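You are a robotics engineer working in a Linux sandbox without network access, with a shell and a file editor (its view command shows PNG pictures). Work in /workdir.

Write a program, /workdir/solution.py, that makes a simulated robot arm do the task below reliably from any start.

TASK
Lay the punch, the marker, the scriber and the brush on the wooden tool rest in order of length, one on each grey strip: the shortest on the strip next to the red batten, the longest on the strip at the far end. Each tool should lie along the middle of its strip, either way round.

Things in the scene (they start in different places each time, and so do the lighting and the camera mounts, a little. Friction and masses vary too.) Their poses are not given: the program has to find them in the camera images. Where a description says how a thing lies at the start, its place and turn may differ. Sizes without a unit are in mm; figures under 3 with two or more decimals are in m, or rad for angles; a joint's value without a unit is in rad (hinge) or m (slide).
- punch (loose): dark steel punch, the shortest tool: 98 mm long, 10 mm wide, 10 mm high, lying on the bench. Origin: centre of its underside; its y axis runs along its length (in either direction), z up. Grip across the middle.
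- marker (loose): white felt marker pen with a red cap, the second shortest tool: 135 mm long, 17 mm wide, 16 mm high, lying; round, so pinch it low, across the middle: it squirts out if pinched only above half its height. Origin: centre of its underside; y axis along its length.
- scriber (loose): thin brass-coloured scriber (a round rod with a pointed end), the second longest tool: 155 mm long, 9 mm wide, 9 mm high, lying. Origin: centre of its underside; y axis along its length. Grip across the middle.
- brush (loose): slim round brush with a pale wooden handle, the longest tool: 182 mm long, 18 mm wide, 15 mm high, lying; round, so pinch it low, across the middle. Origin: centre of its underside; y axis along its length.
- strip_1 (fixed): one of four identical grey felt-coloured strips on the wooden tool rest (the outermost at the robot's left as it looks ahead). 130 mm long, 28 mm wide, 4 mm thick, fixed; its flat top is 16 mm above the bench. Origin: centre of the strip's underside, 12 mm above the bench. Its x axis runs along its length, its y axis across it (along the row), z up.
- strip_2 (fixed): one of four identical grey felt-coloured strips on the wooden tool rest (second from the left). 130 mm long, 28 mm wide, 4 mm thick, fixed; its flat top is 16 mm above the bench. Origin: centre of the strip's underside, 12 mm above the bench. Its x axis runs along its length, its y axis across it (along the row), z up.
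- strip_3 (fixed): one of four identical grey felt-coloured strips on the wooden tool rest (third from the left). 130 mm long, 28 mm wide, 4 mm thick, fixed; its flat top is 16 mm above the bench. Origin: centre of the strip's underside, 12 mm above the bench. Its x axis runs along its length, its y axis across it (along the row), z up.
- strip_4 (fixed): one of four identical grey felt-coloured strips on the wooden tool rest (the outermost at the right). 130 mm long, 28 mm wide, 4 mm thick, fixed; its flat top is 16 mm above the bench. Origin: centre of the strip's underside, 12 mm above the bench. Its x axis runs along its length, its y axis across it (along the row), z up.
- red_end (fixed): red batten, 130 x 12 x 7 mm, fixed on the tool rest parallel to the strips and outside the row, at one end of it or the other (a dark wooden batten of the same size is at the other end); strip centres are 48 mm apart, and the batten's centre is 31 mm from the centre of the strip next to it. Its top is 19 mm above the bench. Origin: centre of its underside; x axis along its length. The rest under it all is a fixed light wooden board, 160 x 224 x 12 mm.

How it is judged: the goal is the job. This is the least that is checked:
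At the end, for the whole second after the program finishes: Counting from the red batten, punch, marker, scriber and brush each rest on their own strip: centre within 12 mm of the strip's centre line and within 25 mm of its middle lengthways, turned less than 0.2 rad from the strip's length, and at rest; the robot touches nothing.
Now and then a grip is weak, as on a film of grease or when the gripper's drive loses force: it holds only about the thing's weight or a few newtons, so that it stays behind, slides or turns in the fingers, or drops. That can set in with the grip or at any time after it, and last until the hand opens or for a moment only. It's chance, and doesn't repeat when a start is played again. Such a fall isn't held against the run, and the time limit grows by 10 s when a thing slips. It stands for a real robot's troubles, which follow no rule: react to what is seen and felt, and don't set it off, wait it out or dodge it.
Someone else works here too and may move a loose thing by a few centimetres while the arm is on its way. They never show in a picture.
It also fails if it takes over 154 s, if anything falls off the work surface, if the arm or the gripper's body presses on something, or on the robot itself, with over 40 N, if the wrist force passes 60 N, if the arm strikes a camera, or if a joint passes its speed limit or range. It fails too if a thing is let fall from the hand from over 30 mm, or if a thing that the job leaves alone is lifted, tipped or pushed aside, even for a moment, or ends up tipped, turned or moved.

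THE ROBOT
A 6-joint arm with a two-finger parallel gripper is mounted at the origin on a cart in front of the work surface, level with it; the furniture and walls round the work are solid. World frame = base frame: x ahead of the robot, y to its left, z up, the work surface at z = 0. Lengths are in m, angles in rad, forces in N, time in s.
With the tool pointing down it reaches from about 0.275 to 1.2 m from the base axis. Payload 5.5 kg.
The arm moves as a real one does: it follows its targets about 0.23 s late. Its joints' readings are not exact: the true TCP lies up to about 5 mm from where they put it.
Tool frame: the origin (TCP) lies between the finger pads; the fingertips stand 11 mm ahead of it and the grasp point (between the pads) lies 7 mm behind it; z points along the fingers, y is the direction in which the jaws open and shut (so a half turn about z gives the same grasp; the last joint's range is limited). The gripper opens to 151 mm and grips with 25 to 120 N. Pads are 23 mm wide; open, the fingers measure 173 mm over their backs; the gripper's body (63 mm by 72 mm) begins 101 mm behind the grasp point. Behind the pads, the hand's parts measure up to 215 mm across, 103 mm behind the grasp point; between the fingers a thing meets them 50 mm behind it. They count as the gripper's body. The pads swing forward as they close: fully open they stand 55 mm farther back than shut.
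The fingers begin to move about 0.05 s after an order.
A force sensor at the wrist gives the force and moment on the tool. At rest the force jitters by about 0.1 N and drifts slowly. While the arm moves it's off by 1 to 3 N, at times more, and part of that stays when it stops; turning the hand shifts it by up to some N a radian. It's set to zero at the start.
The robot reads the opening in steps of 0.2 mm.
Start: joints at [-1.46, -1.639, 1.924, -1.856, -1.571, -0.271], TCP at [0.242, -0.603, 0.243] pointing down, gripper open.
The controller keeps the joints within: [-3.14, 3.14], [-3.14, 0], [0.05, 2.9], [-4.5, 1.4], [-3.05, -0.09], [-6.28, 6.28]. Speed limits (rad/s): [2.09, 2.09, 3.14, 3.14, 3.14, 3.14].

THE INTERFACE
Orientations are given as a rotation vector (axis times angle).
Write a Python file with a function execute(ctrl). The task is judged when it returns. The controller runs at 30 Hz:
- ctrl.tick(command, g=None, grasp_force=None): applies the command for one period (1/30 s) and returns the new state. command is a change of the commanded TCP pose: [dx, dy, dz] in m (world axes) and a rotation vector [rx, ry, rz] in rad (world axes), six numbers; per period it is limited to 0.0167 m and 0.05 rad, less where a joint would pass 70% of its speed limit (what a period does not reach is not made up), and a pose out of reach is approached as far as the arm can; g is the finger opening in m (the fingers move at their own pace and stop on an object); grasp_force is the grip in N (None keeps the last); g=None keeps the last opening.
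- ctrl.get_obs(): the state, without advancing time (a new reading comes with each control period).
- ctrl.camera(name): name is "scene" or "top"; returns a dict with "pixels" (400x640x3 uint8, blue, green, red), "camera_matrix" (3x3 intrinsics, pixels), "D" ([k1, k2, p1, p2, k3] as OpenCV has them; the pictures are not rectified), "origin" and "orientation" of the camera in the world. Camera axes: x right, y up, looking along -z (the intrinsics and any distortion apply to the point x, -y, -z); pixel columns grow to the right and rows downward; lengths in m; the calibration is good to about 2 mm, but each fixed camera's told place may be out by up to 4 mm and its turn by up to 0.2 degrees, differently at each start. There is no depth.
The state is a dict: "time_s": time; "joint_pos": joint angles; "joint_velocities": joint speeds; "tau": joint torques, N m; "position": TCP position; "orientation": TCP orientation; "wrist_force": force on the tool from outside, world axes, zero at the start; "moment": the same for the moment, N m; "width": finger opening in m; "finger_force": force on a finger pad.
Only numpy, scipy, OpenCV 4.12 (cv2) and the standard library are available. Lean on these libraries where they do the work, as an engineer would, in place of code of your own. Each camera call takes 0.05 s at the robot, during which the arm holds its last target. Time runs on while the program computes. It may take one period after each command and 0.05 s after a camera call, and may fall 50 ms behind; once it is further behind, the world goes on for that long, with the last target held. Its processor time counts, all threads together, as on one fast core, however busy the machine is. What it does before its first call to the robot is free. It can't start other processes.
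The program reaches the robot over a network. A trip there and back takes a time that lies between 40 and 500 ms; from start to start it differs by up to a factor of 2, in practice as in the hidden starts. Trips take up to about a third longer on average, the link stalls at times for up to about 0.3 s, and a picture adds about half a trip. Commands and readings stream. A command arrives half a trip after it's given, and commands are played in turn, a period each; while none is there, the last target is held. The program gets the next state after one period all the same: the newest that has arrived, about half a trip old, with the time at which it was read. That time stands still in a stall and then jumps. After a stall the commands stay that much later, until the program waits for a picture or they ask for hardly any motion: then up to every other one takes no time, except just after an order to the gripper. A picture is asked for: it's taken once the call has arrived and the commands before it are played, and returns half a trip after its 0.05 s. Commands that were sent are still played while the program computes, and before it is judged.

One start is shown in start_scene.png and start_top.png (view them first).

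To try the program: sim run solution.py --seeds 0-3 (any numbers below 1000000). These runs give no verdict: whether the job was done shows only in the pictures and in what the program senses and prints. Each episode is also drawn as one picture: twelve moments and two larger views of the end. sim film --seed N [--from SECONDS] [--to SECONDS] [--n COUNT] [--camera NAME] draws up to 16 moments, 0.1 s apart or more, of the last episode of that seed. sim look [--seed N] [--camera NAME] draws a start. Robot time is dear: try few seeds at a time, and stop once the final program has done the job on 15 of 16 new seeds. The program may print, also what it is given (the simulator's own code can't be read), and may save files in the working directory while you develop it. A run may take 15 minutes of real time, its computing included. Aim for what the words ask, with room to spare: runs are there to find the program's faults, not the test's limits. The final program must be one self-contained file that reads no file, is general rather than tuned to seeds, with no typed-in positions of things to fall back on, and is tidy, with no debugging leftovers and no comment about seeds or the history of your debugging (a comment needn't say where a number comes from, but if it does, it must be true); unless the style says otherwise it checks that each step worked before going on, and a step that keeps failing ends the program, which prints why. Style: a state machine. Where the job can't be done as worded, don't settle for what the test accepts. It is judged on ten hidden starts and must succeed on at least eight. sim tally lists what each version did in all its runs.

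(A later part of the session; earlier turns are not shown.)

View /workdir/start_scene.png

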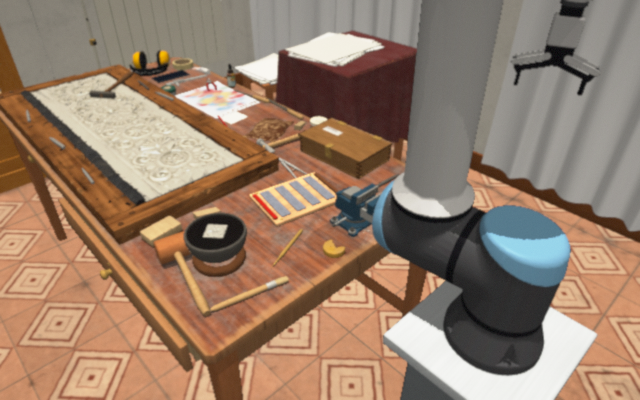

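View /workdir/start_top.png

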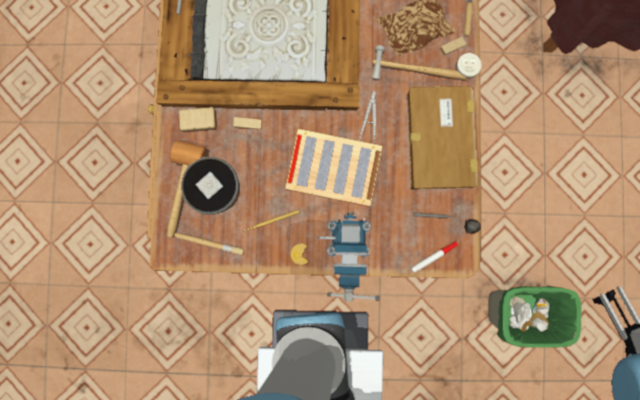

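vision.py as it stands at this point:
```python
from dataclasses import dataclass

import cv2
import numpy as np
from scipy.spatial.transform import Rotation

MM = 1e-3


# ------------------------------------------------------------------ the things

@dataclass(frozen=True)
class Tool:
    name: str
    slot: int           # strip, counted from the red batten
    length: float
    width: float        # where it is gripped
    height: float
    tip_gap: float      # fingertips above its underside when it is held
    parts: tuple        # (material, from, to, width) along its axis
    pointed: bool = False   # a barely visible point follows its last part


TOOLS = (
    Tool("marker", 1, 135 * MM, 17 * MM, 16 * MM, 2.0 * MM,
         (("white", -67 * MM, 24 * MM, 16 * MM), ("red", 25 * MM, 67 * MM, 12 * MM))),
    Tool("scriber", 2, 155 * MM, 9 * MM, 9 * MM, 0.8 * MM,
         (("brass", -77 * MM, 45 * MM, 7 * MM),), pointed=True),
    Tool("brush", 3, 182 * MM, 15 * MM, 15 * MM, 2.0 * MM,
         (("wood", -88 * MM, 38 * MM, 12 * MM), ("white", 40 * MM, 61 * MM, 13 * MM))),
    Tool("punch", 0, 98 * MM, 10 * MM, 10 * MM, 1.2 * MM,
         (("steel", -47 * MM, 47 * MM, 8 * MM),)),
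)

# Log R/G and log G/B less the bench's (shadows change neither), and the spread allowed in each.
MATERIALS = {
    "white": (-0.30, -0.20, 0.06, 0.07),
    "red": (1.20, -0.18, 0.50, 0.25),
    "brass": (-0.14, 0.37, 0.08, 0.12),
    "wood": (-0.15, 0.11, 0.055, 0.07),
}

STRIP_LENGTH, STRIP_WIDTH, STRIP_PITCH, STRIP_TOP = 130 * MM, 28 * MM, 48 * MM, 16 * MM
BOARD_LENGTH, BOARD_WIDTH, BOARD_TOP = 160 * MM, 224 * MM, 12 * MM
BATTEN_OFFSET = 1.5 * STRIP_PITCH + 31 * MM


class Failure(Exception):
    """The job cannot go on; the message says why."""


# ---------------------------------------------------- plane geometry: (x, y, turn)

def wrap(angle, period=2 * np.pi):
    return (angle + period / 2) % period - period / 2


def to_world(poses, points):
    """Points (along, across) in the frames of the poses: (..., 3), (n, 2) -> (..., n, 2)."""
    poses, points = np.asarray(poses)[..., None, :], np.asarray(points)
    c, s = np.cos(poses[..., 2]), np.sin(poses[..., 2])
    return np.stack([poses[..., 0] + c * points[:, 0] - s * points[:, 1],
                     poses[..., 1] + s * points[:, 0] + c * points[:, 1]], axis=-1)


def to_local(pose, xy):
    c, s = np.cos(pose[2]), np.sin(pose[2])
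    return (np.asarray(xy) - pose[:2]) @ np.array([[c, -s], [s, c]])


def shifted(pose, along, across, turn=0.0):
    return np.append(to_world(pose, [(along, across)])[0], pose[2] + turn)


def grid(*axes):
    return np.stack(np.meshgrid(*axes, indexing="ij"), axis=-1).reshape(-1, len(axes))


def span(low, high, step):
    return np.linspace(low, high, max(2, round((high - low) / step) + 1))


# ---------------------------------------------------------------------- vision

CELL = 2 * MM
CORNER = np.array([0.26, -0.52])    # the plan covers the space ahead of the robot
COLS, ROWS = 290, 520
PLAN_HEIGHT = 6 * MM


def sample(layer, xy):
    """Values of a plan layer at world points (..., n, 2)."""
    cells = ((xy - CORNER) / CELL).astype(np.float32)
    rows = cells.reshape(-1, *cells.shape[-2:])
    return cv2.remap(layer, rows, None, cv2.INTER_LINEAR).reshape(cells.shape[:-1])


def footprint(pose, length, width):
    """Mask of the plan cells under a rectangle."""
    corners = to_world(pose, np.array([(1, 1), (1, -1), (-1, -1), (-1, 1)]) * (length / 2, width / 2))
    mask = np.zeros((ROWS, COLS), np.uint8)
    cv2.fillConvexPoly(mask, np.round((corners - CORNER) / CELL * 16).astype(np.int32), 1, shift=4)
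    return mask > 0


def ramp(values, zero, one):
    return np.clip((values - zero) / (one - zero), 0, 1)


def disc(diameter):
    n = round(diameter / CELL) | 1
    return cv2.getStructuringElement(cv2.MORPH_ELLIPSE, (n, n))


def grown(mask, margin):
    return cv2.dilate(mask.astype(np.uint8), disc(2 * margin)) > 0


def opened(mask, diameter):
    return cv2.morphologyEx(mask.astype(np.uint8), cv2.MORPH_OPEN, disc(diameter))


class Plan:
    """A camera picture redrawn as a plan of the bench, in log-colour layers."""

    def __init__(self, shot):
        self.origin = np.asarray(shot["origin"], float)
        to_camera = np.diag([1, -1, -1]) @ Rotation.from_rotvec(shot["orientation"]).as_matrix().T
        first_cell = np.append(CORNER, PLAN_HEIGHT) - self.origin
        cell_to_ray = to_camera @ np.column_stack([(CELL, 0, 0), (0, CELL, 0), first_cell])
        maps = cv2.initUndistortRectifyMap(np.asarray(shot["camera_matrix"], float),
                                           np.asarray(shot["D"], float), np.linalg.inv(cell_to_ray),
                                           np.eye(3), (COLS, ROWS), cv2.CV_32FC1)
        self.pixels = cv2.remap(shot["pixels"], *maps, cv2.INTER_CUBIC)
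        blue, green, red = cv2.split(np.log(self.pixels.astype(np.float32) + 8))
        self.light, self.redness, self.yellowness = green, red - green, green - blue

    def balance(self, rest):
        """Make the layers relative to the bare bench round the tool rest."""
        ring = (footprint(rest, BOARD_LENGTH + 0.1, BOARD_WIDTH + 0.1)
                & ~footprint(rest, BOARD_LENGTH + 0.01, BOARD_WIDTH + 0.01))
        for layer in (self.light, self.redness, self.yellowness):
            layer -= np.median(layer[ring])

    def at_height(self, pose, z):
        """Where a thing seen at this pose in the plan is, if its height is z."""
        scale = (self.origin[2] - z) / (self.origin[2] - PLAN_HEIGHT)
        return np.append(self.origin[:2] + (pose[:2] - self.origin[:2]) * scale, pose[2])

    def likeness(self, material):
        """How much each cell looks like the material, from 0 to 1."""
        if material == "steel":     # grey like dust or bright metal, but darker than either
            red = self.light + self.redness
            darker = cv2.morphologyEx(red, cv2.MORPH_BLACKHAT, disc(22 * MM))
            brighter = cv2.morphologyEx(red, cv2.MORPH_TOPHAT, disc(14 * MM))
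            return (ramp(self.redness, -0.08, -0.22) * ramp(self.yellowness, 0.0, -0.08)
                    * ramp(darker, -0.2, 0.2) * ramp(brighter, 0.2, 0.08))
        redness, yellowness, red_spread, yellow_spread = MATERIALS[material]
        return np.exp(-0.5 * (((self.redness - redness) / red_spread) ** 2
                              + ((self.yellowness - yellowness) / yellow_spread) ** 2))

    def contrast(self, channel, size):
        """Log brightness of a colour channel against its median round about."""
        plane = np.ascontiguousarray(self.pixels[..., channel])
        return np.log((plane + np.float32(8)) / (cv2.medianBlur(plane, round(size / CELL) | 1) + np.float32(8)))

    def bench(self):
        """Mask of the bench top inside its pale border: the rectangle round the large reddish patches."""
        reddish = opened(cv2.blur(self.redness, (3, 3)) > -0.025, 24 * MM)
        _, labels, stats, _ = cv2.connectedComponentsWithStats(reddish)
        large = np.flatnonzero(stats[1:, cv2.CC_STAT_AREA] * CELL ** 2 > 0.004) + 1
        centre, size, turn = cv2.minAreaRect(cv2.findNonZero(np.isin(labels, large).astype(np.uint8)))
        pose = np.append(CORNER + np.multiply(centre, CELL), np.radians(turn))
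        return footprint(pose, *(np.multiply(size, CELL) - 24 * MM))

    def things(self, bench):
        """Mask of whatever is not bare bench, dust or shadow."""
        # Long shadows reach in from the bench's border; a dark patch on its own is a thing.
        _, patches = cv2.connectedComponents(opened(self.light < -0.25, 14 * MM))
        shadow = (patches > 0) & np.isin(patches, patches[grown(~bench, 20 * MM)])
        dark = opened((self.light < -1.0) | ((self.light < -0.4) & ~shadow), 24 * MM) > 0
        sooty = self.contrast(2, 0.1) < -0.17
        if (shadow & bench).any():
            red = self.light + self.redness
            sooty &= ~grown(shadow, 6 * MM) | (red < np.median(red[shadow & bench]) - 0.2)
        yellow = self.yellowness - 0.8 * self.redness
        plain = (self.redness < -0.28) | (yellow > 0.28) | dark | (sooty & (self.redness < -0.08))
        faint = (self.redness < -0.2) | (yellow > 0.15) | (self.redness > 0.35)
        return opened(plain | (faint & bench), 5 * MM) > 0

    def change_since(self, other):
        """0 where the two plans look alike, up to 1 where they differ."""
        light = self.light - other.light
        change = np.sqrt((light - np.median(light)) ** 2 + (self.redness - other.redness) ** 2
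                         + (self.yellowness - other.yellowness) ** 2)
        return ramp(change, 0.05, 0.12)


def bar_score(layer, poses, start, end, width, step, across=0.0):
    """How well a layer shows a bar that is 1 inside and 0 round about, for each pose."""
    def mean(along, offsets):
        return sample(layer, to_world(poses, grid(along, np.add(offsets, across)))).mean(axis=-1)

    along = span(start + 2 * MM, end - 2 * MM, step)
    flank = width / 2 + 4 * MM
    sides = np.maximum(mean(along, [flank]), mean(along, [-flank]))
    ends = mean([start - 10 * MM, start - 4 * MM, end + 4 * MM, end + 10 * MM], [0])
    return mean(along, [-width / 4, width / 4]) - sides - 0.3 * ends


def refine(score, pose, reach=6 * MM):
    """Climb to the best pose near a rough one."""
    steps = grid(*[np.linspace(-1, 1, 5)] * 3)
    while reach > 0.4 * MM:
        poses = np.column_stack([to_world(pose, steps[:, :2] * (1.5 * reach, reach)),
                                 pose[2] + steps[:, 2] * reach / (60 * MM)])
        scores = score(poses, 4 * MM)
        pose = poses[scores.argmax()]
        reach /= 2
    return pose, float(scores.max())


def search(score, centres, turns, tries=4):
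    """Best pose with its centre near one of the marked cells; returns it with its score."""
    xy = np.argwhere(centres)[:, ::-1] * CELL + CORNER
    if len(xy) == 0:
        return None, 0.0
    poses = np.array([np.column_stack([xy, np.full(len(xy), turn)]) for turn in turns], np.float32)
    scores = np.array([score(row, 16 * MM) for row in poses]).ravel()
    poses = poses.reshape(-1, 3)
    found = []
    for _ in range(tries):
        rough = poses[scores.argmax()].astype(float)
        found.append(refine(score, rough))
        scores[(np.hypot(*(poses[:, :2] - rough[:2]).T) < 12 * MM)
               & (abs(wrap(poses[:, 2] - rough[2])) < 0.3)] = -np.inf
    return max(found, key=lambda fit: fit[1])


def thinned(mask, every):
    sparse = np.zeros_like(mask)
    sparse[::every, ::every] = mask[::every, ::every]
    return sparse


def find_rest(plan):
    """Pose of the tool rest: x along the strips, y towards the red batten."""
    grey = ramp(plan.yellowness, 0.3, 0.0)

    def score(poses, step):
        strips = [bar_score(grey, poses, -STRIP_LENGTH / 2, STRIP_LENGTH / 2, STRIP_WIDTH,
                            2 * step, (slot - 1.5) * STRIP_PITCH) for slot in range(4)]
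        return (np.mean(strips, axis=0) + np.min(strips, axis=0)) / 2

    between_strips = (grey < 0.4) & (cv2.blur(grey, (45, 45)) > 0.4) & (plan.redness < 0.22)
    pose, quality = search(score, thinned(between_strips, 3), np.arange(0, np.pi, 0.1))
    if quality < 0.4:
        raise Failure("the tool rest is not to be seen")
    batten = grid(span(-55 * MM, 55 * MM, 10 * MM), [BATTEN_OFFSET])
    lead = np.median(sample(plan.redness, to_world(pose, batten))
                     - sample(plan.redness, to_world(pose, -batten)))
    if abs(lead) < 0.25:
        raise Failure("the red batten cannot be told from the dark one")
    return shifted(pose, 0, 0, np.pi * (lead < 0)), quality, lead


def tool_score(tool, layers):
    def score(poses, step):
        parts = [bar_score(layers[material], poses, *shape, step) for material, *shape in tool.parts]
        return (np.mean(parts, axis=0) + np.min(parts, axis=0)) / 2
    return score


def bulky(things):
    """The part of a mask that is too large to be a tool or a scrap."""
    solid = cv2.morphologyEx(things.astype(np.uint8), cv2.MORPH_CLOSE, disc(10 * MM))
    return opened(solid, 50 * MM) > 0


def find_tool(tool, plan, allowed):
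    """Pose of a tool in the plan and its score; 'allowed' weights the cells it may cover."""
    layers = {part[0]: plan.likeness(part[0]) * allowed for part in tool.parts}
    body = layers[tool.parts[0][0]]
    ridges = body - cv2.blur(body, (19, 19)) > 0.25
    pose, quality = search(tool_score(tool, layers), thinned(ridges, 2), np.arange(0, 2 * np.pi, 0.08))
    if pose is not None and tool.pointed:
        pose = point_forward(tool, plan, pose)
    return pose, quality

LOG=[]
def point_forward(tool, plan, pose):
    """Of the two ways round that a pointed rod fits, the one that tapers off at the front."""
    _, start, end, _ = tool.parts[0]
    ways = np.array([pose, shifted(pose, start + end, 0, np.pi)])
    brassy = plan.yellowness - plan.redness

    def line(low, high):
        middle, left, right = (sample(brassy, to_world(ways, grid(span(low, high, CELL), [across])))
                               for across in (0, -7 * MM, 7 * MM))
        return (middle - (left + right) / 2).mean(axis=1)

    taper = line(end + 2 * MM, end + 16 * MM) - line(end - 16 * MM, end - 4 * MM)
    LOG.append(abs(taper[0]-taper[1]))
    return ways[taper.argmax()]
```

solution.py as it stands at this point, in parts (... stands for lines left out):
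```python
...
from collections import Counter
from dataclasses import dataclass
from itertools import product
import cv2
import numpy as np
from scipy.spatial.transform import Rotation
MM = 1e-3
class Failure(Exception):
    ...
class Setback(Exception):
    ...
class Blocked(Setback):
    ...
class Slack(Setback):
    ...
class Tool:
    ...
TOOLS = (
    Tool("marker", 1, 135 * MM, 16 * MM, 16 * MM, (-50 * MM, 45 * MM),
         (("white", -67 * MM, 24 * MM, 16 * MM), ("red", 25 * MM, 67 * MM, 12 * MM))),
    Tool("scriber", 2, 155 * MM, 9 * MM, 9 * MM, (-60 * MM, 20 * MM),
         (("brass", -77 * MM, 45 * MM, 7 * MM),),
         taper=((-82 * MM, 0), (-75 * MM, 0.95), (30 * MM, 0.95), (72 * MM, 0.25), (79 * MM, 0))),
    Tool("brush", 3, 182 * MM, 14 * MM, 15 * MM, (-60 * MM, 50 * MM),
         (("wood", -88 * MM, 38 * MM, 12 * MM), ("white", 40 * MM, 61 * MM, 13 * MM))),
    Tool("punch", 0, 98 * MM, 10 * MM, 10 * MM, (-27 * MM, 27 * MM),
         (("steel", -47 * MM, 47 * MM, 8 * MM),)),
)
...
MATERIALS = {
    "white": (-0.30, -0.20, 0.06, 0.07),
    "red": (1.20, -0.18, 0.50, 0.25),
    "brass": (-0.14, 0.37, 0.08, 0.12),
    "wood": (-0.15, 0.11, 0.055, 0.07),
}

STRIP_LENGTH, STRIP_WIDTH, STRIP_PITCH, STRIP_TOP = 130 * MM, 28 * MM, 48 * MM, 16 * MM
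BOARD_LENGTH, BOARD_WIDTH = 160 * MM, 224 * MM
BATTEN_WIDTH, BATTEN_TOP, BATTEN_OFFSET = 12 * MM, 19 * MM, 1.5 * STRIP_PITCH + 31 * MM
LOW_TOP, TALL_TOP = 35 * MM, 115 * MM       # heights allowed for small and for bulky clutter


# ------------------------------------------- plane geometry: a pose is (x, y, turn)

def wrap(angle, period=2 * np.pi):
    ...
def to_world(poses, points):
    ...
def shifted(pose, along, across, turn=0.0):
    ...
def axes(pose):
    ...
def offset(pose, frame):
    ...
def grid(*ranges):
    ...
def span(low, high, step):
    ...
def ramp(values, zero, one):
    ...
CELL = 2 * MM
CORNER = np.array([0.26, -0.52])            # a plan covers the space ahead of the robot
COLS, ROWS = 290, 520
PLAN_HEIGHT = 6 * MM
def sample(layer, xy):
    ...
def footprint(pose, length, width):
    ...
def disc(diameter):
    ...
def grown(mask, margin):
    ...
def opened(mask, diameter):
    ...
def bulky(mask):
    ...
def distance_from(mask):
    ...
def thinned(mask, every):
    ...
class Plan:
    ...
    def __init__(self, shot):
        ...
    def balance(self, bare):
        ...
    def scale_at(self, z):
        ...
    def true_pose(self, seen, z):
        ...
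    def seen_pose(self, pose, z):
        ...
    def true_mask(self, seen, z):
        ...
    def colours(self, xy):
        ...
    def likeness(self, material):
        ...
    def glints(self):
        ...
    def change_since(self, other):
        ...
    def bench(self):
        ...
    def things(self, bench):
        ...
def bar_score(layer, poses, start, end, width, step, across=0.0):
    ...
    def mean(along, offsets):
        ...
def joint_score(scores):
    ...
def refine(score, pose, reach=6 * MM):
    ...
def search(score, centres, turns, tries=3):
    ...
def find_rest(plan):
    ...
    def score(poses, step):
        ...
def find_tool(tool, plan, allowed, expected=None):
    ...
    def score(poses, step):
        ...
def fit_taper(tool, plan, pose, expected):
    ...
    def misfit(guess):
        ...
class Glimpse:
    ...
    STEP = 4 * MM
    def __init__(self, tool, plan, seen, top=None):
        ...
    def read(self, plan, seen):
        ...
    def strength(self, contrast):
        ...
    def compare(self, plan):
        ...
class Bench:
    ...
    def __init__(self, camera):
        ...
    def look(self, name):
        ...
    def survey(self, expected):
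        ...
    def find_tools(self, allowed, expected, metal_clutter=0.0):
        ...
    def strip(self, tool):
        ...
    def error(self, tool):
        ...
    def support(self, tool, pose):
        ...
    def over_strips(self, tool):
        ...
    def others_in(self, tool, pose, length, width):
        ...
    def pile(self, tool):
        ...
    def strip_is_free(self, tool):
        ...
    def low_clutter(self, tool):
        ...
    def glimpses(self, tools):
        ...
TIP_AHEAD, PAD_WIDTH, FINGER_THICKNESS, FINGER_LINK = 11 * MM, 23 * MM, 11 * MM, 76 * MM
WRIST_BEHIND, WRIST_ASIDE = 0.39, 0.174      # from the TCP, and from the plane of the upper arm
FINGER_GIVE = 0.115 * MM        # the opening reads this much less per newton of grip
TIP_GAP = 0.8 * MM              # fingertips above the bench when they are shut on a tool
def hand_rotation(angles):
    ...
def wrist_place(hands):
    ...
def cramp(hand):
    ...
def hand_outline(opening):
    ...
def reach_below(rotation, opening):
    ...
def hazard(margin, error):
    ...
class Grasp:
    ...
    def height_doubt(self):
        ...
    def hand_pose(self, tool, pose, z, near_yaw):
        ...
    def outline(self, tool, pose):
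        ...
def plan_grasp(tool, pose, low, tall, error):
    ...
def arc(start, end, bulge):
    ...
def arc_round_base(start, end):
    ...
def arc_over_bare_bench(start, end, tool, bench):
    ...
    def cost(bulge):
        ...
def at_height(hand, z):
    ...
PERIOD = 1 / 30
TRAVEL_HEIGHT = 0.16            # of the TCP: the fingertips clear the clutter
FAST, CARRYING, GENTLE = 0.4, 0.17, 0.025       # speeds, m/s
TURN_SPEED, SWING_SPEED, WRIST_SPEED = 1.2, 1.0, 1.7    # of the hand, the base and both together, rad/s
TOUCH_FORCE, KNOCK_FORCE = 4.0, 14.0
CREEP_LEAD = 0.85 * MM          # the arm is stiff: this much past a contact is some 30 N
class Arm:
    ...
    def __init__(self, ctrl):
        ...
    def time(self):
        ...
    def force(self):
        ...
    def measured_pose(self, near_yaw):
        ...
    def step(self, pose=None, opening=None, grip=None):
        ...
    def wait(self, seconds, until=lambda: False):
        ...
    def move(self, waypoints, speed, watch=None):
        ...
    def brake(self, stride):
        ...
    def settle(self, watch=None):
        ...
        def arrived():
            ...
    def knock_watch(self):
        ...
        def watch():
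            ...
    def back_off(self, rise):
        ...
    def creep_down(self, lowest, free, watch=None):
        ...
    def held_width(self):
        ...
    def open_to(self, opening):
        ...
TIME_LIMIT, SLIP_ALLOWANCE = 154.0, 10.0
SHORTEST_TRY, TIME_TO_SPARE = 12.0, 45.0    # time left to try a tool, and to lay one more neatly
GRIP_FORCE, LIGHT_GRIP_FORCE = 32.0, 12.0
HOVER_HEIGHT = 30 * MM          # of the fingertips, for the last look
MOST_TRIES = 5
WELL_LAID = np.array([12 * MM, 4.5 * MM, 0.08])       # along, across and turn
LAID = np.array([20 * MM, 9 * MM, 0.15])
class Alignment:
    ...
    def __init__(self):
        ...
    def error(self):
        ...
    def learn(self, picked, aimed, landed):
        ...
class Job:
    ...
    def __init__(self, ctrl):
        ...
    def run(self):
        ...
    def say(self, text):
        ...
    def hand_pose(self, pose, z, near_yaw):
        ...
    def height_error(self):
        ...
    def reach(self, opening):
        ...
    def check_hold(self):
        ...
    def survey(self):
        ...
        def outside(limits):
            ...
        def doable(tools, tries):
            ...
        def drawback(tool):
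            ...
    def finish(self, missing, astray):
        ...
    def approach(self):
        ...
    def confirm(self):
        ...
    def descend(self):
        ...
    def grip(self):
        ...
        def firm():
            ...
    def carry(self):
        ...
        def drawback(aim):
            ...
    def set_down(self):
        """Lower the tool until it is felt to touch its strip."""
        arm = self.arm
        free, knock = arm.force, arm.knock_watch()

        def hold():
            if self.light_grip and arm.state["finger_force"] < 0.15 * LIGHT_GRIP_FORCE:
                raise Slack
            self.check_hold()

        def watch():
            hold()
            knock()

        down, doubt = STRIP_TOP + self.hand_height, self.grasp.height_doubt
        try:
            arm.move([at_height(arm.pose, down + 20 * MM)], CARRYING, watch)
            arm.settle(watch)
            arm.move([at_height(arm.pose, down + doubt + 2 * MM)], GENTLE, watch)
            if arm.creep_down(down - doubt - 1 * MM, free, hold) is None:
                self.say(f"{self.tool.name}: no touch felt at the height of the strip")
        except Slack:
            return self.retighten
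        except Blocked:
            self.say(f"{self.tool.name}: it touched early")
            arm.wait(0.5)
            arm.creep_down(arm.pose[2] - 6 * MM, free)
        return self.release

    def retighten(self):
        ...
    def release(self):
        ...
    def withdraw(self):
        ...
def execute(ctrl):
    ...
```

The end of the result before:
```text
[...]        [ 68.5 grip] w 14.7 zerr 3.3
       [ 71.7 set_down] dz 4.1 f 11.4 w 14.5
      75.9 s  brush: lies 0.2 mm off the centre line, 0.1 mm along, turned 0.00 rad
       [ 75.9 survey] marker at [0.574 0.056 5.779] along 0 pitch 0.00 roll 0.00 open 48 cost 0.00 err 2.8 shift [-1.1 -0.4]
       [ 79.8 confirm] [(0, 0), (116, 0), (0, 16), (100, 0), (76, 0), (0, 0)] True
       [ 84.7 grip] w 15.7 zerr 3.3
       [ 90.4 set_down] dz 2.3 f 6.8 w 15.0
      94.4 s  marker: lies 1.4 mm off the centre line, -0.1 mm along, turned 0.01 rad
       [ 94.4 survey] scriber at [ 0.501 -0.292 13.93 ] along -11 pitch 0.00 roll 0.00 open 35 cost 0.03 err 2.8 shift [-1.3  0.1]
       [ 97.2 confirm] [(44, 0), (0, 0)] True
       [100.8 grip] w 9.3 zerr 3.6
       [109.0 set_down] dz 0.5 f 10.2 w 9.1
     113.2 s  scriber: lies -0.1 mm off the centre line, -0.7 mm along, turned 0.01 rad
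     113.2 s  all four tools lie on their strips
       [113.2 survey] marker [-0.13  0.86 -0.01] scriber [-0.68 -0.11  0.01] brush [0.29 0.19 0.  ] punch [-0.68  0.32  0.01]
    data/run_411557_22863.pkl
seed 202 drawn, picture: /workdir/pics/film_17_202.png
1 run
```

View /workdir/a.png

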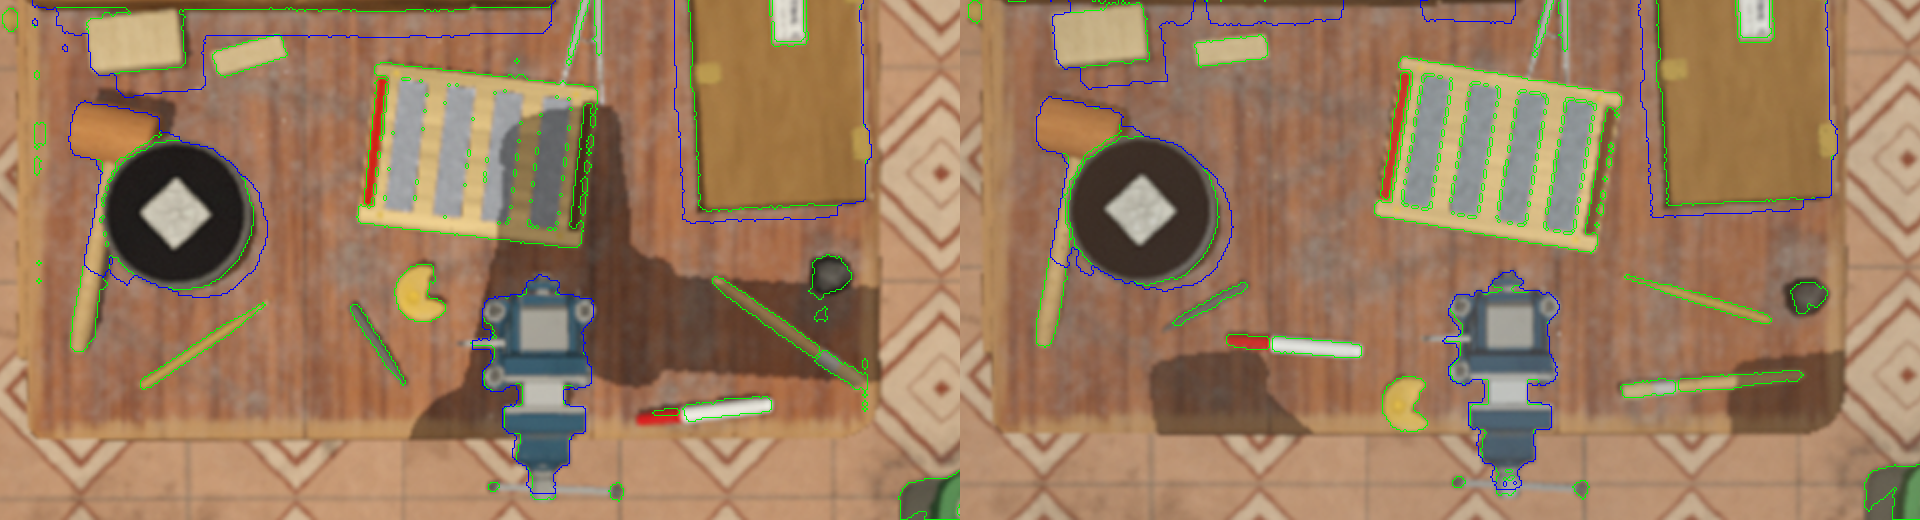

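```bash
cd /workdir; python3 - <<'E'
s=open('solution.py').read()
def rep(a,b):
    global s
    assert s.count(a)==1,(s.count(a),a); s=s.replace(a,b)
rep("BOARD_LENGTH, BOARD_WIDTH = 160 * MM, 224 * MM","BOARD_LENGTH, BOARD_WIDTH, BOARD_TOP = 160 * MM, 224 * MM, 12 * MM")
rep("""        try:
            arm.move([at_height(arm.pose, down + 20""","""        # The tool may sag, and it hangs lower if it was taken from between two strips.
        hang = 2 * MM + (STRIP_TOP - BOARD_TOP if self.support else 0.0)
        try:
            arm.move([at_height(arm.pose, down + 20""")
rep("down + doubt + 2 * MM)], GENTLE","down + doubt + hang)], GENTLE")
open('solution.py','w').write(s)
E
awk 'length>115{print FILENAME": "FNR": "length}' solution.py; sed -n '1,12p;360,1000p' solution.py
```

```text
solution.py: 7: 151
"""Lay the punch, marker, scriber and brush on the tool rest in order of length.

A state machine (class Job) goes round

    survey -> approach -> confirm -> descend -> grip -> carry -> set_down -> release -> withdraw

(with retighten if the grip goes slack on the way down), and any step that goes wrong leads through withdraw to a fresh survey. The survey is made with
the arm out of the way. It checks every tool against its strip, so it also notices tools that
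were dropped, moved or badly laid, and it ends the job once all four lie right.
"""
from collections import Counter
from dataclasses import dataclass
    def misfit(guess):
        slide, way = guess
        model = np.interp(way * (along - slide), *np.transpose(tool.taper))
        cost = np.minimum(abs(boldness - model), 0.6).sum()
        if expected is not None and np.cos(pose[2] - expected[2]) * way > 0.9:
            cost -= 1.0     # in a close call it lies the way round that it was left
        return cost

    slide, way = min(product(span(-45 * MM, 15 * MM, MM), (1, -1)), key=misfit)
    return shifted(pose, slide, 0, np.pi * (way < 0))


class Glimpse:
    """How a tool stands out along its length in one camera, to check it while partly hidden."""

    STEP = 4 * MM

    def __init__(self, tool, plan, seen, top=None):
        along = np.concatenate([np.arange(start + 4 * MM, end - 3 * MM, self.STEP)
                                for _, start, end, _ in tool.parts])
        flank = tool.width / 2 + 5 * MM
        self.lines = [grid(along, [across]) for across in (0, -flank, flank)]
        if top is not None:     # the cameras disagree a little: line this one up with the top one
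            tries = np.array([shifted(seen, 0, across) for across in span(-14 * MM, 14 * MM, MM)])
            seen = tries[np.clip(top.strength(self.read(plan, tries)[0]), 0, 1.5).sum(axis=-1).argmax()]
        self.seen = seen
        self.contrast, self.flanks = self.read(plan, seen)
        self.usable = np.linalg.norm(self.contrast, axis=-1) > 0.1
        if top is not None:
            self.usable &= top.usable & (top.strength(self.contrast) > 0.5)
            if self.usable.mean() < 0.5:
                self.usable[:] = False

    def read(self, plan, seen):
        middle, left, right = (plan.colours(to_world(seen, line)) for line in self.lines)
        return middle - (left + right) / 2, np.array([left, right])

    def strength(self, contrast):
        return (contrast * self.contrast).sum(axis=-1) / ((self.contrast ** 2).sum(axis=-1) + 1e-6)

    def compare(self, plan):
        """Lengths of the tool that are seen to be there, and seen to be gone."""
        contrast, flanks = self.read(plan, self.seen)
        in_view = self.usable & (np.linalg.norm(flanks - self.flanks, axis=-1).max(axis=0) < 0.13)
        # The black fingers can take on the bench's hue, so nothing counts as gone where it is dark.
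        lit = sample(plan.light, to_world(self.seen, np.concatenate(self.lines))).reshape(3, -1).min(axis=0) > -0.9
        strength = self.strength(contrast)
        plain = (np.linalg.norm(contrast, axis=-1) < 0.1) & (strength < 0.25)
        return self.STEP * np.sum(in_view & (strength > 0.55)), self.STEP * np.sum(in_view & lit & plain)


class Bench:
    """What the cameras say about the bench, in the top camera's coordinates."""

    def __init__(self, camera):
        self.camera = camera
        self.first = self.plan = Plan(camera("top"))
        self.rest = self.plan.true_pose(find_rest(self.plan), STRIP_TOP)
        self.board = footprint(self.rest, BOARD_LENGTH + 2 * MM, BOARD_WIDTH + 2 * MM)
        self.bare = grown(self.board, 50 * MM) & ~grown(self.board, 6 * MM)
        self.plan.balance(self.bare)
        self.top = self.plan.bench()
        self.inland = distance_from(~self.top)
        things = self.plan.things(self.top) & ~grown(self.board, 8 * MM)
        bulk = bulky(things)
        self.poses, self.seen = {}, {}
        allowed = grown(self.top, 30 * MM) & ~grown(self.board, 3 * MM)
        self.find_tools(allowed.astype(np.float32), {}, np.maximum(self.plan.glints(), grown(bulk, 14 * MM)))
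        self.first_places = np.zeros_like(self.top)
        for tool, seen in self.seen.items():
            self.first_places |= footprint(seen, tool.length + 16 * MM, tool.width + 16 * MM)
        tall = bulk | (things & grown(bulk, 20 * MM) & ~self.first_places)
        self.tall = distance_from(tall | self.plan.true_mask(tall, 0.85 * TALL_TOP))

    def look(self, name):
        plan = Plan(self.camera(name))
        plan.balance(self.bare)
        return plan

    def survey(self, expected):
        """Find the tools again: each is where it first was, or where the picture has changed."""
        self.plan = self.look("top")
        self.find_tools(np.maximum(self.plan.change_since(self.first), self.first_places), expected)

    def find_tools(self, allowed, expected, metal_clutter=0.0):
        self.poses, self.seen = {}, {}
        for tool in TOOLS:
            if tool.parts[0][0] == "steel":
                allowed *= 1 - metal_clutter
            seen = find_tool(tool, self.plan, allowed, expected.get(tool))
            if seen is not None:
                allowed[footprint(seen, tool.length, tool.width + 2 * MM)] = 0
                self.seen[tool] = seen
                self.poses[tool] = self.plan.true_pose(seen, self.support(tool, seen) + tool.height / 2)

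    def strip(self, tool):
        return shifted(self.rest, 0, (1.5 - tool.slot) * STRIP_PITCH)

    def error(self, tool):
        return offset(self.poses[tool], self.strip(tool))

    def support(self, tool, pose):
        """Height of the strips if a tool at this pose reaches onto the rest, or else of the bench."""
        return STRIP_TOP if (footprint(pose, tool.length - 16 * MM, CELL) & self.board).any() else 0.0

    def over_strips(self, tool):
        along, across, _ = offset(self.poses[tool], self.rest)
        return abs(along) < BOARD_LENGTH / 2 and abs(across) < BOARD_WIDTH / 2

    def others_in(self, tool, pose, length, width):
        """The other tools that reach into a rectangle."""
        area = footprint(pose, length, width)
        return [other for other, where in self.poses.items()
                if other is not tool and (area & footprint(where, other.length, other.width)).any()]

    def pile(self, tool):
        """How much higher than its support a tool may lie, on other tools or on a batten."""
        under = self.others_in(tool, self.poses[tool], tool.length, CELL)
        batten = BATTEN_TOP - STRIP_TOP if self.support(tool, self.poses[tool]) else 0.0
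        return max([batten] + [other.height for other in under])

    def strip_is_free(self, tool):
        return not self.others_in(tool, self.strip(tool), tool.length + 10 * MM, tool.width + 26 * MM)

    def low_clutter(self, tool):
        """Distances from everything that the fingers must miss when they take this tool."""
        clutter = self.plan.things(self.top)
        clutter &= ~footprint(self.seen[tool], tool.length + 16 * MM, tool.width + 20 * MM)
        if self.over_strips(tool):
            clutter &= ~grown(self.board, 8 * MM)
            for across in (-BATTEN_OFFSET, BATTEN_OFFSET):
                clutter |= footprint(shifted(self.rest, 0, across), STRIP_LENGTH, BATTEN_WIDTH - CELL)
        else:
            clutter |= self.board
        for other, pose in self.poses.items():
            if other is not tool:
                clutter |= footprint(pose, other.length, other.width)
        return distance_from(clutter)

    def glimpses(self, tools):
        """For each tool, its glimpse in each camera."""
        scene, result = self.look("scene"), {}
        for tool in tools:
            top, pose = Glimpse(tool, self.plan, self.seen[tool]), self.poses[tool]
            seen = scene.seen_pose(pose, self.support(tool, pose) + tool.height / 2)
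            result[tool] = {"top": top, "scene": Glimpse(tool, scene, seen, top)}
        return result


# ------------------------------------------------------------ the hand and grasps

TIP_AHEAD, PAD_WIDTH, FINGER_THICKNESS, FINGER_LINK = 11 * MM, 23 * MM, 11 * MM, 76 * MM
WRIST_BEHIND, WRIST_ASIDE = 0.39, 0.174      # from the TCP, and from the plane of the upper arm
FINGER_GIVE = 0.115 * MM        # the opening reads this much less per newton of grip
TIP_GAP = 0.8 * MM              # fingertips above the bench when they are shut on a tool


def hand_rotation(angles):
    """Rotation for (yaw, pitch, roll); with no pitch or roll the hand points straight down."""
    return Rotation.from_euler("ZYX", np.add(angles, (0, 0, np.pi)))


def wrist_place(hands):
    """(x, y) of the wrist for hand poses (..., 6)."""
    return hands[..., :2] - WRIST_BEHIND * hand_rotation(hands[..., 3:]).apply((0, 0, 1))[..., :2]


def cramp(hand):
    """Cost of bringing the wrist close to the robot's base."""
    return ramp(np.linalg.norm(wrist_place(hand)), 0.36, 0.28)


def hand_outline(opening):
    """Points on the outside of the hand, in the tool frame."""
    half = opening / 2
    tip = TIP_AHEAD - FINGER_LINK + np.sqrt(FINGER_LINK ** 2 - half ** 2)
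    levels = ((0, PAD_WIDTH / 2, half + FINGER_THICKNESS), (35 * MM, PAD_WIDTH / 2, half + 13 * MM),
              (57 * MM, 22 * MM, half + 32 * MM), (70 * MM, 22 * MM, half + 32 * MM),
              (95 * MM, 22 * MM, half / 2 + 35 * MM), (118 * MM, 32 * MM, 38 * MM),
              (160 * MM, 32 * MM, 38 * MM))
    ring = np.array([(u, v) for u, v in product((-1, -0.5, 0, 0.5, 1), repeat=2) if 1 in (abs(u), abs(v))])
    return np.concatenate([np.column_stack([ring * (depth, width), np.full(len(ring), tip - behind)])
                           for behind, depth, width in levels])


def reach_below(rotation, opening):
    """How far the lowest point of the hand is below the TCP."""
    return -rotation.apply(hand_outline(opening))[:, 2].min()


def hazard(margin, error):
    """Cost of passing something by a margin when the hand's place has this standard error."""
    clear, overlap = np.maximum(margin, 0) / error, np.maximum(-margin, 0) / error
    return np.exp(-clear / 2 - (clear / 3) ** 2) + overlap / 2


@dataclass
class Grasp:
    """How the hand holds a tool, in the tool's frame."""
    along: float
    pitch: float
    roll: float
    opening: float
    cost: float = 0.0

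    @property
    def height_doubt(self):
        """How well a touch of the bench with this grasp tells heights elsewhere."""
        return 4.5 * MM if self.pitch or self.roll else 2.2 * MM

    def hand_pose(self, tool, pose, z, near_yaw):
        """(x, y, z, yaw, pitch, roll) of the hand for a tool at this pose."""
        lean = hand_rotation((0, self.pitch, self.roll))
        forward = lean.apply((0, 0, 1))
        drop = reach_below(lean, tool.width) + TIP_GAP - tool.height / 2
        along, across = (self.along, 0) + forward[:2] / forward[2] * drop
        yaw = near_yaw + wrap(pose[2] - near_yaw, np.pi)
        sign = np.sign(np.cos(yaw - pose[2]))
        return np.array([*shifted(pose, along, across)[:2], z, yaw, sign * self.pitch, sign * self.roll])

    def outline(self, tool, pose):
        """The hand's outline round a tool at this pose: plan positions and heights."""
        hand = self.hand_pose(tool, pose, 0, pose[2])
        points = hand_rotation(hand[3:]).apply(hand_outline(self.opening))
        return points[:, :2] + hand[:2], points[:, 2] - points[:, 2].min()


def plan_grasp(tool, pose, low, tall, error):
    """The grasp with the best margins: upright and central unless clutter is in the way."""
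    most_roll = np.arcsin((tool.height / 2 - 2 * MM) / (tool.width / 2 + FINGER_THICKNESS))
    leans = product((0, -0.3, 0.3, -0.55, 0.55, -0.72, 0.72), most_roll * np.array([0, -0.5, 0.5, -1, 1]))
    best = None
    for pitch, roll in leans:
        lean_cost = 0.05 * bool(pitch or roll) + 0.4 * pitch ** 2 + 2.5 * roll ** 2
        lean_cost += cramp(Grasp(0.0, pitch, roll, 0.0).hand_pose(tool, pose, 0, pose[2]))
        if best is not None and lean_cost > best.cost:
            continue
        contacts = np.append(span(*tool.shank, 6 * MM), 0)
        alongs = contacts - 0.55 * PAD_WIDTH * pitch    # a pitched pad grips with its low corner
        moves = alongs[:, None, None] * axes(pose)[0]
        for slack in np.array([5, 7, 9, 11, 13, 16]) * MM:
            grasp = Grasp(0.0, pitch, roll, tool.width + 2 * slack)
            xy, heights = grasp.outline(tool, pose)
            low_margin = sample(low, xy[heights < LOW_TOP] + moves).min(axis=1)
            tall_margin = sample(tall, xy[heights < TALL_TOP] + moves).min(axis=1)
            costs = (lean_cost + 0.12 * (contacts / (50 * MM)) ** 2
                     + hazard(slack, error) + hazard(low_margin, error) + 1.5 * hazard(tall_margin, error))
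            i = costs.argmin()
            if best is None or costs[i] < best.cost:
                best = Grasp(alongs[i], pitch, roll, grasp.opening, costs[i])
    return best


def arc(start, end, bulge):
    """Hand poses from start to end, bowed to the left of the straight way."""
    share = np.linspace(0, 1, 21)[:, None]
    way = (end - start)[:2]
    left = np.array([-way[1], way[0], 0, 0, 0, 0]) / max(np.linalg.norm(way), MM)
    return start + share * (end - start) + bulge * 4 * share * (1 - share) * left


def arc_round_base(start, end):
    """An arc that keeps its distance from the robot's base."""
    sagitta = (np.hypot(*start[:2]) + np.hypot(*end[:2]) - np.hypot(*(start + end)[:2])) / 2
    return arc(start, end, sagitta * np.sign(start[1] * end[0] - start[0] * end[1]))


def arc_over_bare_bench(start, end, tool, bench):
    """An arc from which a falling tool would land on the bench and not on bulky clutter."""
    def cost(bulge):
        poses = arc(start, end, bulge)[:, [0, 1, 3]]
        xy = to_world(poses, grid(np.linspace(-0.5, 0.5, 5) * tool.length, [0]))
        margin = np.minimum(sample(bench.tall, xy), sample(bench.inland, xy))
        return ramp(margin, 50 * MM, -30 * MM).mean() + 5 * bulge ** 2

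    most = 0.4 * np.linalg.norm((end - start)[:2])
    return arc(start, end, min(np.linspace(-most, most, 13), key=cost))


def at_height(hand, z):
    return np.concatenate([hand[:2], [z], hand[3:]])


# ------------------------------------------------------------------------ the arm

PERIOD = 1 / 30
TRAVEL_HEIGHT = 0.16            # of the TCP: the fingertips clear the clutter
FAST, CARRYING, GENTLE = 0.4, 0.17, 0.025       # speeds, m/s
TURN_SPEED, SWING_SPEED, WRIST_SPEED = 1.2, 1.0, 1.7    # of the hand, the base and both together, rad/s
TOUCH_FORCE, KNOCK_FORCE = 4.0, 14.0
CREEP_LEAD = 0.85 * MM          # the arm is stiff: this much past a contact is some 30 N


class Arm:
    """Smooth and guarded moves. 'pose' is the commanded (x, y, z, yaw, pitch, roll)."""

    def __init__(self, ctrl):
        self.ctrl = ctrl
        self.state = ctrl.get_obs()
        self.pose = self.measured_pose(0.0)
< truncated lines 314-343 >
...])
        legs = np.diff(path, axis=0)
        x, y = wrist_place(path).T
        swings = abs(np.diff(np.arctan2(y, x) - np.arcsin(np.minimum(WRIST_ASIDE / np.hypot(x, y), 1))))
        turns = np.linalg.norm(legs[:, 3:], axis=1)
        durations = np.max([np.linalg.norm(legs[:, :3], axis=1) / speed, abs(legs[:, 2]) / (0.7 * FAST),
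                            turns / TURN_SPEED, swings / SWING_SPEED, (turns + swings) / WRIST_SPEED], axis=0)
        times = np.append(0, np.cumsum(durations + 1e-6))
        window = np.hanning(17 if speed > GENTLE else 7)
        ticks = np.arange(2 - len(window), times[-1] / PERIOD + len(window) - 1) * PERIOD
        smooth = [np.convolve(np.interp(ticks, times, axis), window / window.sum(), "valid")
                  for axis in path.T]
        for pose in np.column_stack(smooth):
            previous = self.pose
            self.step(pose)
            try:
                if watch:
                    watch()
            except Setback:
                self.brake(pose - previous)
                raise

    def brake(self, stride):
        """Stop a downward move at once and any other smoothly."""
        if stride[2] > -1e-5:
            for share in np.linspace(0.85, 0.15, 6):
                self.step(self.pose + share * stride)

    def settle(self, watch=None):
        """Wait for the arm to arrive, and make up any motion that the controller held back."""
        def arrived():
            if watch:
                watch()
            error = self.measured_pose(self.pose[3]) - self.pose
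            return np.linalg.norm(error[:3]) < 1.0 * MM and np.linalg.norm(error[3:]) < 0.01

        if not self.wait(2.0, arrived):
            goal, self.pose = self.pose, self.measured_pose(self.pose[3])
            self.move([goal], CARRYING, watch)
            if not self.wait(2.0, arrived):
                raise Blocked("the arm did not arrive where it was sent")

    def knock_watch(self):
        """A watch that backs off upwards if the hand runs into something."""
        free = self.force

        def watch():
            if np.linalg.norm(self.force - free) > KNOCK_FORCE:
                self.back_off(3 * MM)
                raise Blocked("the hand ran into something")
        return watch

    def back_off(self, rise):
        """Go at once to a little above where the hand was last measured."""
        z = self.state["position"][2] + rise
        while self.pose[2] < z - 1e-9:
            self.step(at_height(self.pose, min(z, self.pose[2] + 8 * MM)))

    def creep_down(self, lowest, free, watch=None):
        """Feel the way down, never far ahead of the last reading. Returns the contact's z or None."""
        patience = self.time + 2.0
        while True:
            z, push = self.state["position"][2], self.force - free
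            if push[2] > TOUCH_FORCE or np.linalg.norm(push) > 2 * TOUCH_FORCE:
                self.back_off(0.2 * MM)
                return z
            if watch:
                watch()
            if z < lowest + 0.2 * MM or self.time > patience:
                return None
            goal = max(lowest, z - CREEP_LEAD, self.pose[2] - 0.12 * MM)
            if goal < self.pose[2] - 0.01 * MM:
                patience = self.time + 2.0
            self.step(at_height(self.pose, min(goal, self.pose[2])))

    def held_width(self):
        """Width of what is between the fingers, allowing for their give."""
        return self.state["width"] + FINGER_GIVE * self.state["finger_force"]

    def open_to(self, opening):
        for width in np.linspace(self.state["width"], opening, 8)[1:]:
            self.step(opening=width)
        if not self.wait(2.0, lambda: self.state["width"] > opening - 1 * MM):
            raise Setback("the fingers did not open")


# ------------------------------------------------------------------------ the job

TIME_LIMIT, SLIP_ALLOWANCE = 154.0, 10.0
SHORTEST_TRY, TIME_TO_SPARE = 12.0, 45.0    # time left to try a tool, and to lay one more neatly
GRIP_FORCE, LIGHT_GRIP_FORCE = 32.0, 12.0
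HOVER_HEIGHT = 30 * MM          # of the fingertips, for the last look
MOST_TRIES = 5
WELL_LAID = np.array([12 * MM, 4.5 * MM, 0.08])       # along, across and turn
LAID = np.array([20 * MM, 9 * MM, 0.15])


class Alignment:
    """Kalman estimate of what to add to a place seen by the camera to send the hand there."""

    def __init__(self):
        self.shift, self.covariance = np.zeros(2), (4 * MM) ** 2 * np.eye(2)

    @property
    def error(self):
        """Standard error of the hand's place, in its worst direction."""
        return np.sqrt(np.linalg.eigvalsh(self.covariance).max() + (1.5 * MM) ** 2)

    def learn(self, picked, aimed, landed):
        """Use where a tool landed, given where it was picked and aimed (all the same way round)."""
        along, across, turn = offset(landed, aimed)
        if abs(along) > 18 * MM or abs(across) > 14 * MM or abs(turn) > 0.08:
            return      # it slipped, rolled or was moved
        # The fingers centre a tool sideways, but an error along it at the pick is carried with it.
        slope = np.array([axes(aimed)[0] - axes(picked)[0], axes(aimed)[1]])
        noise = np.diag([(3.5 * MM) ** 2, (1.3 * MM) ** 2])
        gain = self.covariance @ slope.T @ np.linalg.inv(slope @ self.covariance @ slope.T + noise)
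        self.shift = self.shift - gain @ (along, across)
        self.covariance = (np.eye(2) - gain @ slope) @ self.covariance + (0.5 * MM) ** 2 * np.eye(2)


class Job:
    """The state machine. Each state is a method that returns the next one, or None at the end."""

    def __init__(self, ctrl):
        self.arm = Arm(ctrl)
        self.camera = ctrl.camera
        self.lookout = self.arm.pose.copy()
        self.bench = None
        self.alignment = Alignment()
        self.touched = 0.0, 6.5 * MM    # error of the height reading, and how far that may be out
        self.tries, self.troubles = Counter(), {}
        self.expected = {}          # where each tool should be at the next survey
        self.last_laid = None       # (tool, picked, aimed), still to be checked
        self.deadline = TIME_LIMIT
        self.doubted = {}           # where a last look said that each tool had gone from
        # The try in hand:
        self.tool = self.pose = self.grasp = self.glimpses = self.aim = None
        self.support = self.safe_height = self.hand_height = 0.0
        self.seen_in_place = self.light_grip = False

    def run(self):
        state = self.survey
        while state is not None:
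            try:
                state = state()
            except Setback as setback:
                if state == self.withdraw:
                    raise Failure(f"while withdrawing, {setback}") from None
                self.say(f"{self.tool.name}: {setback}")
                self.troubles[self.tool] = str(setback)
                state = self.withdraw

    def say(self, text):
        print(f"{self.arm.time:6.1f} s  {text}")

    def hand_pose(self, pose, z, near_yaw):
        hand = self.grasp.hand_pose(self.tool, pose, z, near_yaw)
        hand[:2] += self.alignment.shift
        return hand

    def height_error(self):
        """Error of the height reading with this grasp, and how far that may be out."""
        error, doubt = self.touched
        return error, max(doubt, self.grasp.height_doubt)

    def reach(self, opening):
        return reach_below(hand_rotation(self.arm.pose[3:]), opening)

    def check_hold(self):
        if self.arm.held_width() < 2 * MM:
            self.deadline += SLIP_ALLOWANCE
            raise Setback("it slipped out of the fingers")

    # States

    def survey(self):
        """With the arm out of the way, find the tools and choose which to lay next."""
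        if self.bench is None:
            self.bench = Bench(self.camera)
        else:
            self.bench.survey(self.expected)
        bench, poses = self.bench, self.bench.poses
        self.expected.update(poses)
        if self.last_laid is not None:
            tool, picked, aimed = self.last_laid
            self.last_laid = None
            if tool in poses:
                self.alignment.learn(picked, aimed, poses[tool])
                along, across, turn = bench.error(tool)
                self.say(f"{tool.name}: lies {across / MM:.1f} mm off the centre line, "
                         f"{along / MM:.1f} mm along, turned {turn:.2f} rad")

        def outside(limits):
            return [tool for tool in poses if (abs(bench.error(tool)) > limits).any()]

        def doable(tools, tries):
            return [tool for tool in tools if self.tries[tool] < tries and bench.strip_is_free(tool)]

        todo = doable(outside(LAID), MOST_TRIES)
        if not todo and self.arm.time < TIME_LIMIT - TIME_TO_SPARE:
            todo = doable(outside(WELL_LAID), MOST_TRIES - 1)
        if not todo or self.arm.time > self.deadline - SHORTEST_TRY:
            return self.finish([tool for tool in TOOLS if tool not in poses], outside(LAID))
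        error, lows = self.alignment.error, {tool: bench.low_clutter(tool) for tool in todo}
        grasps = {tool: plan_grasp(tool, poses[tool], lows[tool], bench.tall, error) for tool in todo}

        def drawback(tool):
            """Tools with room round them go first; the end strips wait until the alignment is known."""
            axis = grid(span(-tool.length / 2, tool.length / 2, 8 * MM), [0])
            room = sample(lows[tool], to_world(poses[tool], axis)).min() - tool.width / 2
            return (grasps[tool].cost + 0.3 * hazard(room, error)
                    + 0.1 * (tool.slot in (0, 3)) + 0.05 * self.tries[tool])

        self.tool = tool = min(todo, key=drawback)
        self.pose, self.grasp = poses[tool], grasps[tool]
        self.support = bench.support(tool, self.pose)
        neighbours = bench.others_in(tool, shifted(self.pose, self.grasp.along, 0), 100 * MM, 140 * MM)
        self.glimpses = bench.glimpses([tool] + neighbours)
        self.tries[tool] += 1
        return self.approach

    def finish(self, missing, astray):
        reasons = [f"the {tool.name} is not to be seen" for tool in missing]
        reasons += [f"the {tool.name} is not on its strip after {self.tries[tool]} tries "
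                    f"(last trouble: {self.troubles.get(tool, 'none felt')})" for tool in astray]
        if reasons:
            raise Failure("; ".join(reasons))
        self.say("all four tools lie on their strips")

    def approach(self):
        """Bring the fingers over the tool."""
        arm = self.arm
        # Above this height of the fingertips no part of the hand can meet anything bulky.
        xy, heights = self.grasp.outline(self.tool, self.pose)
        self.safe_height = np.max(TALL_TOP - heights, where=sample(self.bench.tall, xy) < 1 * MM, initial=0)
        tips = max(self.support + self.bench.pile(self.tool) + HOVER_HEIGHT, self.safe_height + 7 * MM)
        arm.step(opening=self.grasp.opening, grip=GRIP_FORCE)
        above = self.hand_pose(self.pose, TRAVEL_HEIGHT, arm.pose[3])
        hover = tips + reach_below(hand_rotation(above[3:]), self.grasp.opening)
        watch = arm.knock_watch()
        arm.move([arc_round_base(arm.pose, above), at_height(above, hover)], FAST, watch)
        arm.settle(watch)
        return self.confirm

    def confirm(self):
        """Take a last look, in case someone has moved the tool or a neighbour in the meantime."""
        plans = {name: self.bench.look(name) for name in ("top", "scene")}
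        self.seen_in_place = True
        for tool, glimpses in self.glimpses.items():
            there, gone = np.transpose([glimpses[name].compare(plan) for name, plan in plans.items()])
            pose = self.bench.poses[tool]
            # On the grey strips, the grey arm in front of a tool looks like its absence.
            looks_moved = gone.max() > 10 * MM and not self.bench.support(tool, pose)
            if looks_moved or (tool is self.tool and there.sum() < 14 * MM):
                self.seen_in_place = False
            false_alarm = tool in self.doubted and np.hypot(*offset(pose, self.doubted[tool])[:2]) < 4 * MM
            if looks_moved and not false_alarm:
                self.doubted[tool] = pose
                raise Setback(f"the {tool.name} is no longer where it was")
        return self.descend

    def descend(self):
        """Lower the open fingers round the tool and feel for what it lies on."""
        arm, tool, pile = self.arm, self.tool, self.bench.pile(self.tool)
        error, doubt = self.height_error()
        ground = error + self.reach(self.grasp.opening)     # the reading with the fingertips on the bench
        # Creep from the height at which the hand could first meet something.
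        first_touch = max(self.support + pile + (0.0 if self.seen_in_place else tool.height), self.safe_height)
        free, watch = arm.force, arm.knock_watch()
        arm.move([at_height(arm.pose, min(arm.pose[2], ground + first_touch + doubt))], 2 * GENTLE, watch)
        if self.bench.over_strips(tool):    # the fingers must not sink between the strips
            z = arm.creep_down(ground + STRIP_TOP, free) or ground + STRIP_TOP
        else:
            z = arm.creep_down(ground - doubt - 2 * MM, free)
        if z is None:
            raise Setback("the fingers did not find the bench")
        if z > ground + self.support + pile + doubt:
            raise Blocked("the fingers came down on something")
        if not self.support and not pile and self.grasp.height_doubt <= self.touched[1]:
            ground = z
            self.touched = z - self.reach(self.grasp.opening), self.grasp.height_doubt
        # The pads swing forward as they shut. A tool that was missed before is pinched lower.
        swing = self.reach(tool.width) - self.reach(self.grasp.opening)
        rise = max(0.0, swing) + (TIP_GAP if self.tries[tool] < 3 else TIP_GAP / 2)
        self.hand_height = np.clip(z - self.support, ground - doubt, ground + tool.height / 2) + rise
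        arm.step(at_height(arm.pose, z + rise))
        arm.wait(0.3)
        return self.grip

    def grip(self):
        """Shut the fingers, and go on only with a firm hold of something of the right width."""
        arm = self.arm

        def firm():
            return arm.state["finger_force"] > 0.7 * GRIP_FORCE

        for _ in range(3):
            arm.step(opening=0.0, grip=GRIP_FORCE)
            arm.wait(1.2, firm)
            arm.wait(0.2)
            width = arm.held_width()
            if firm() and abs(width - self.tool.width) < 4.5 * MM:
                return self.carry
            weak = not firm() and width > 2 * MM
            arm.open_to(self.grasp.opening)
            if not weak:
                raise Setback(f"the fingers shut on {width / MM:.0f} mm")
            self.say(f"{self.tool.name}: the grip is weak, gripping again")
        raise Setback("the grip stays weak")

    def carry(self):
```

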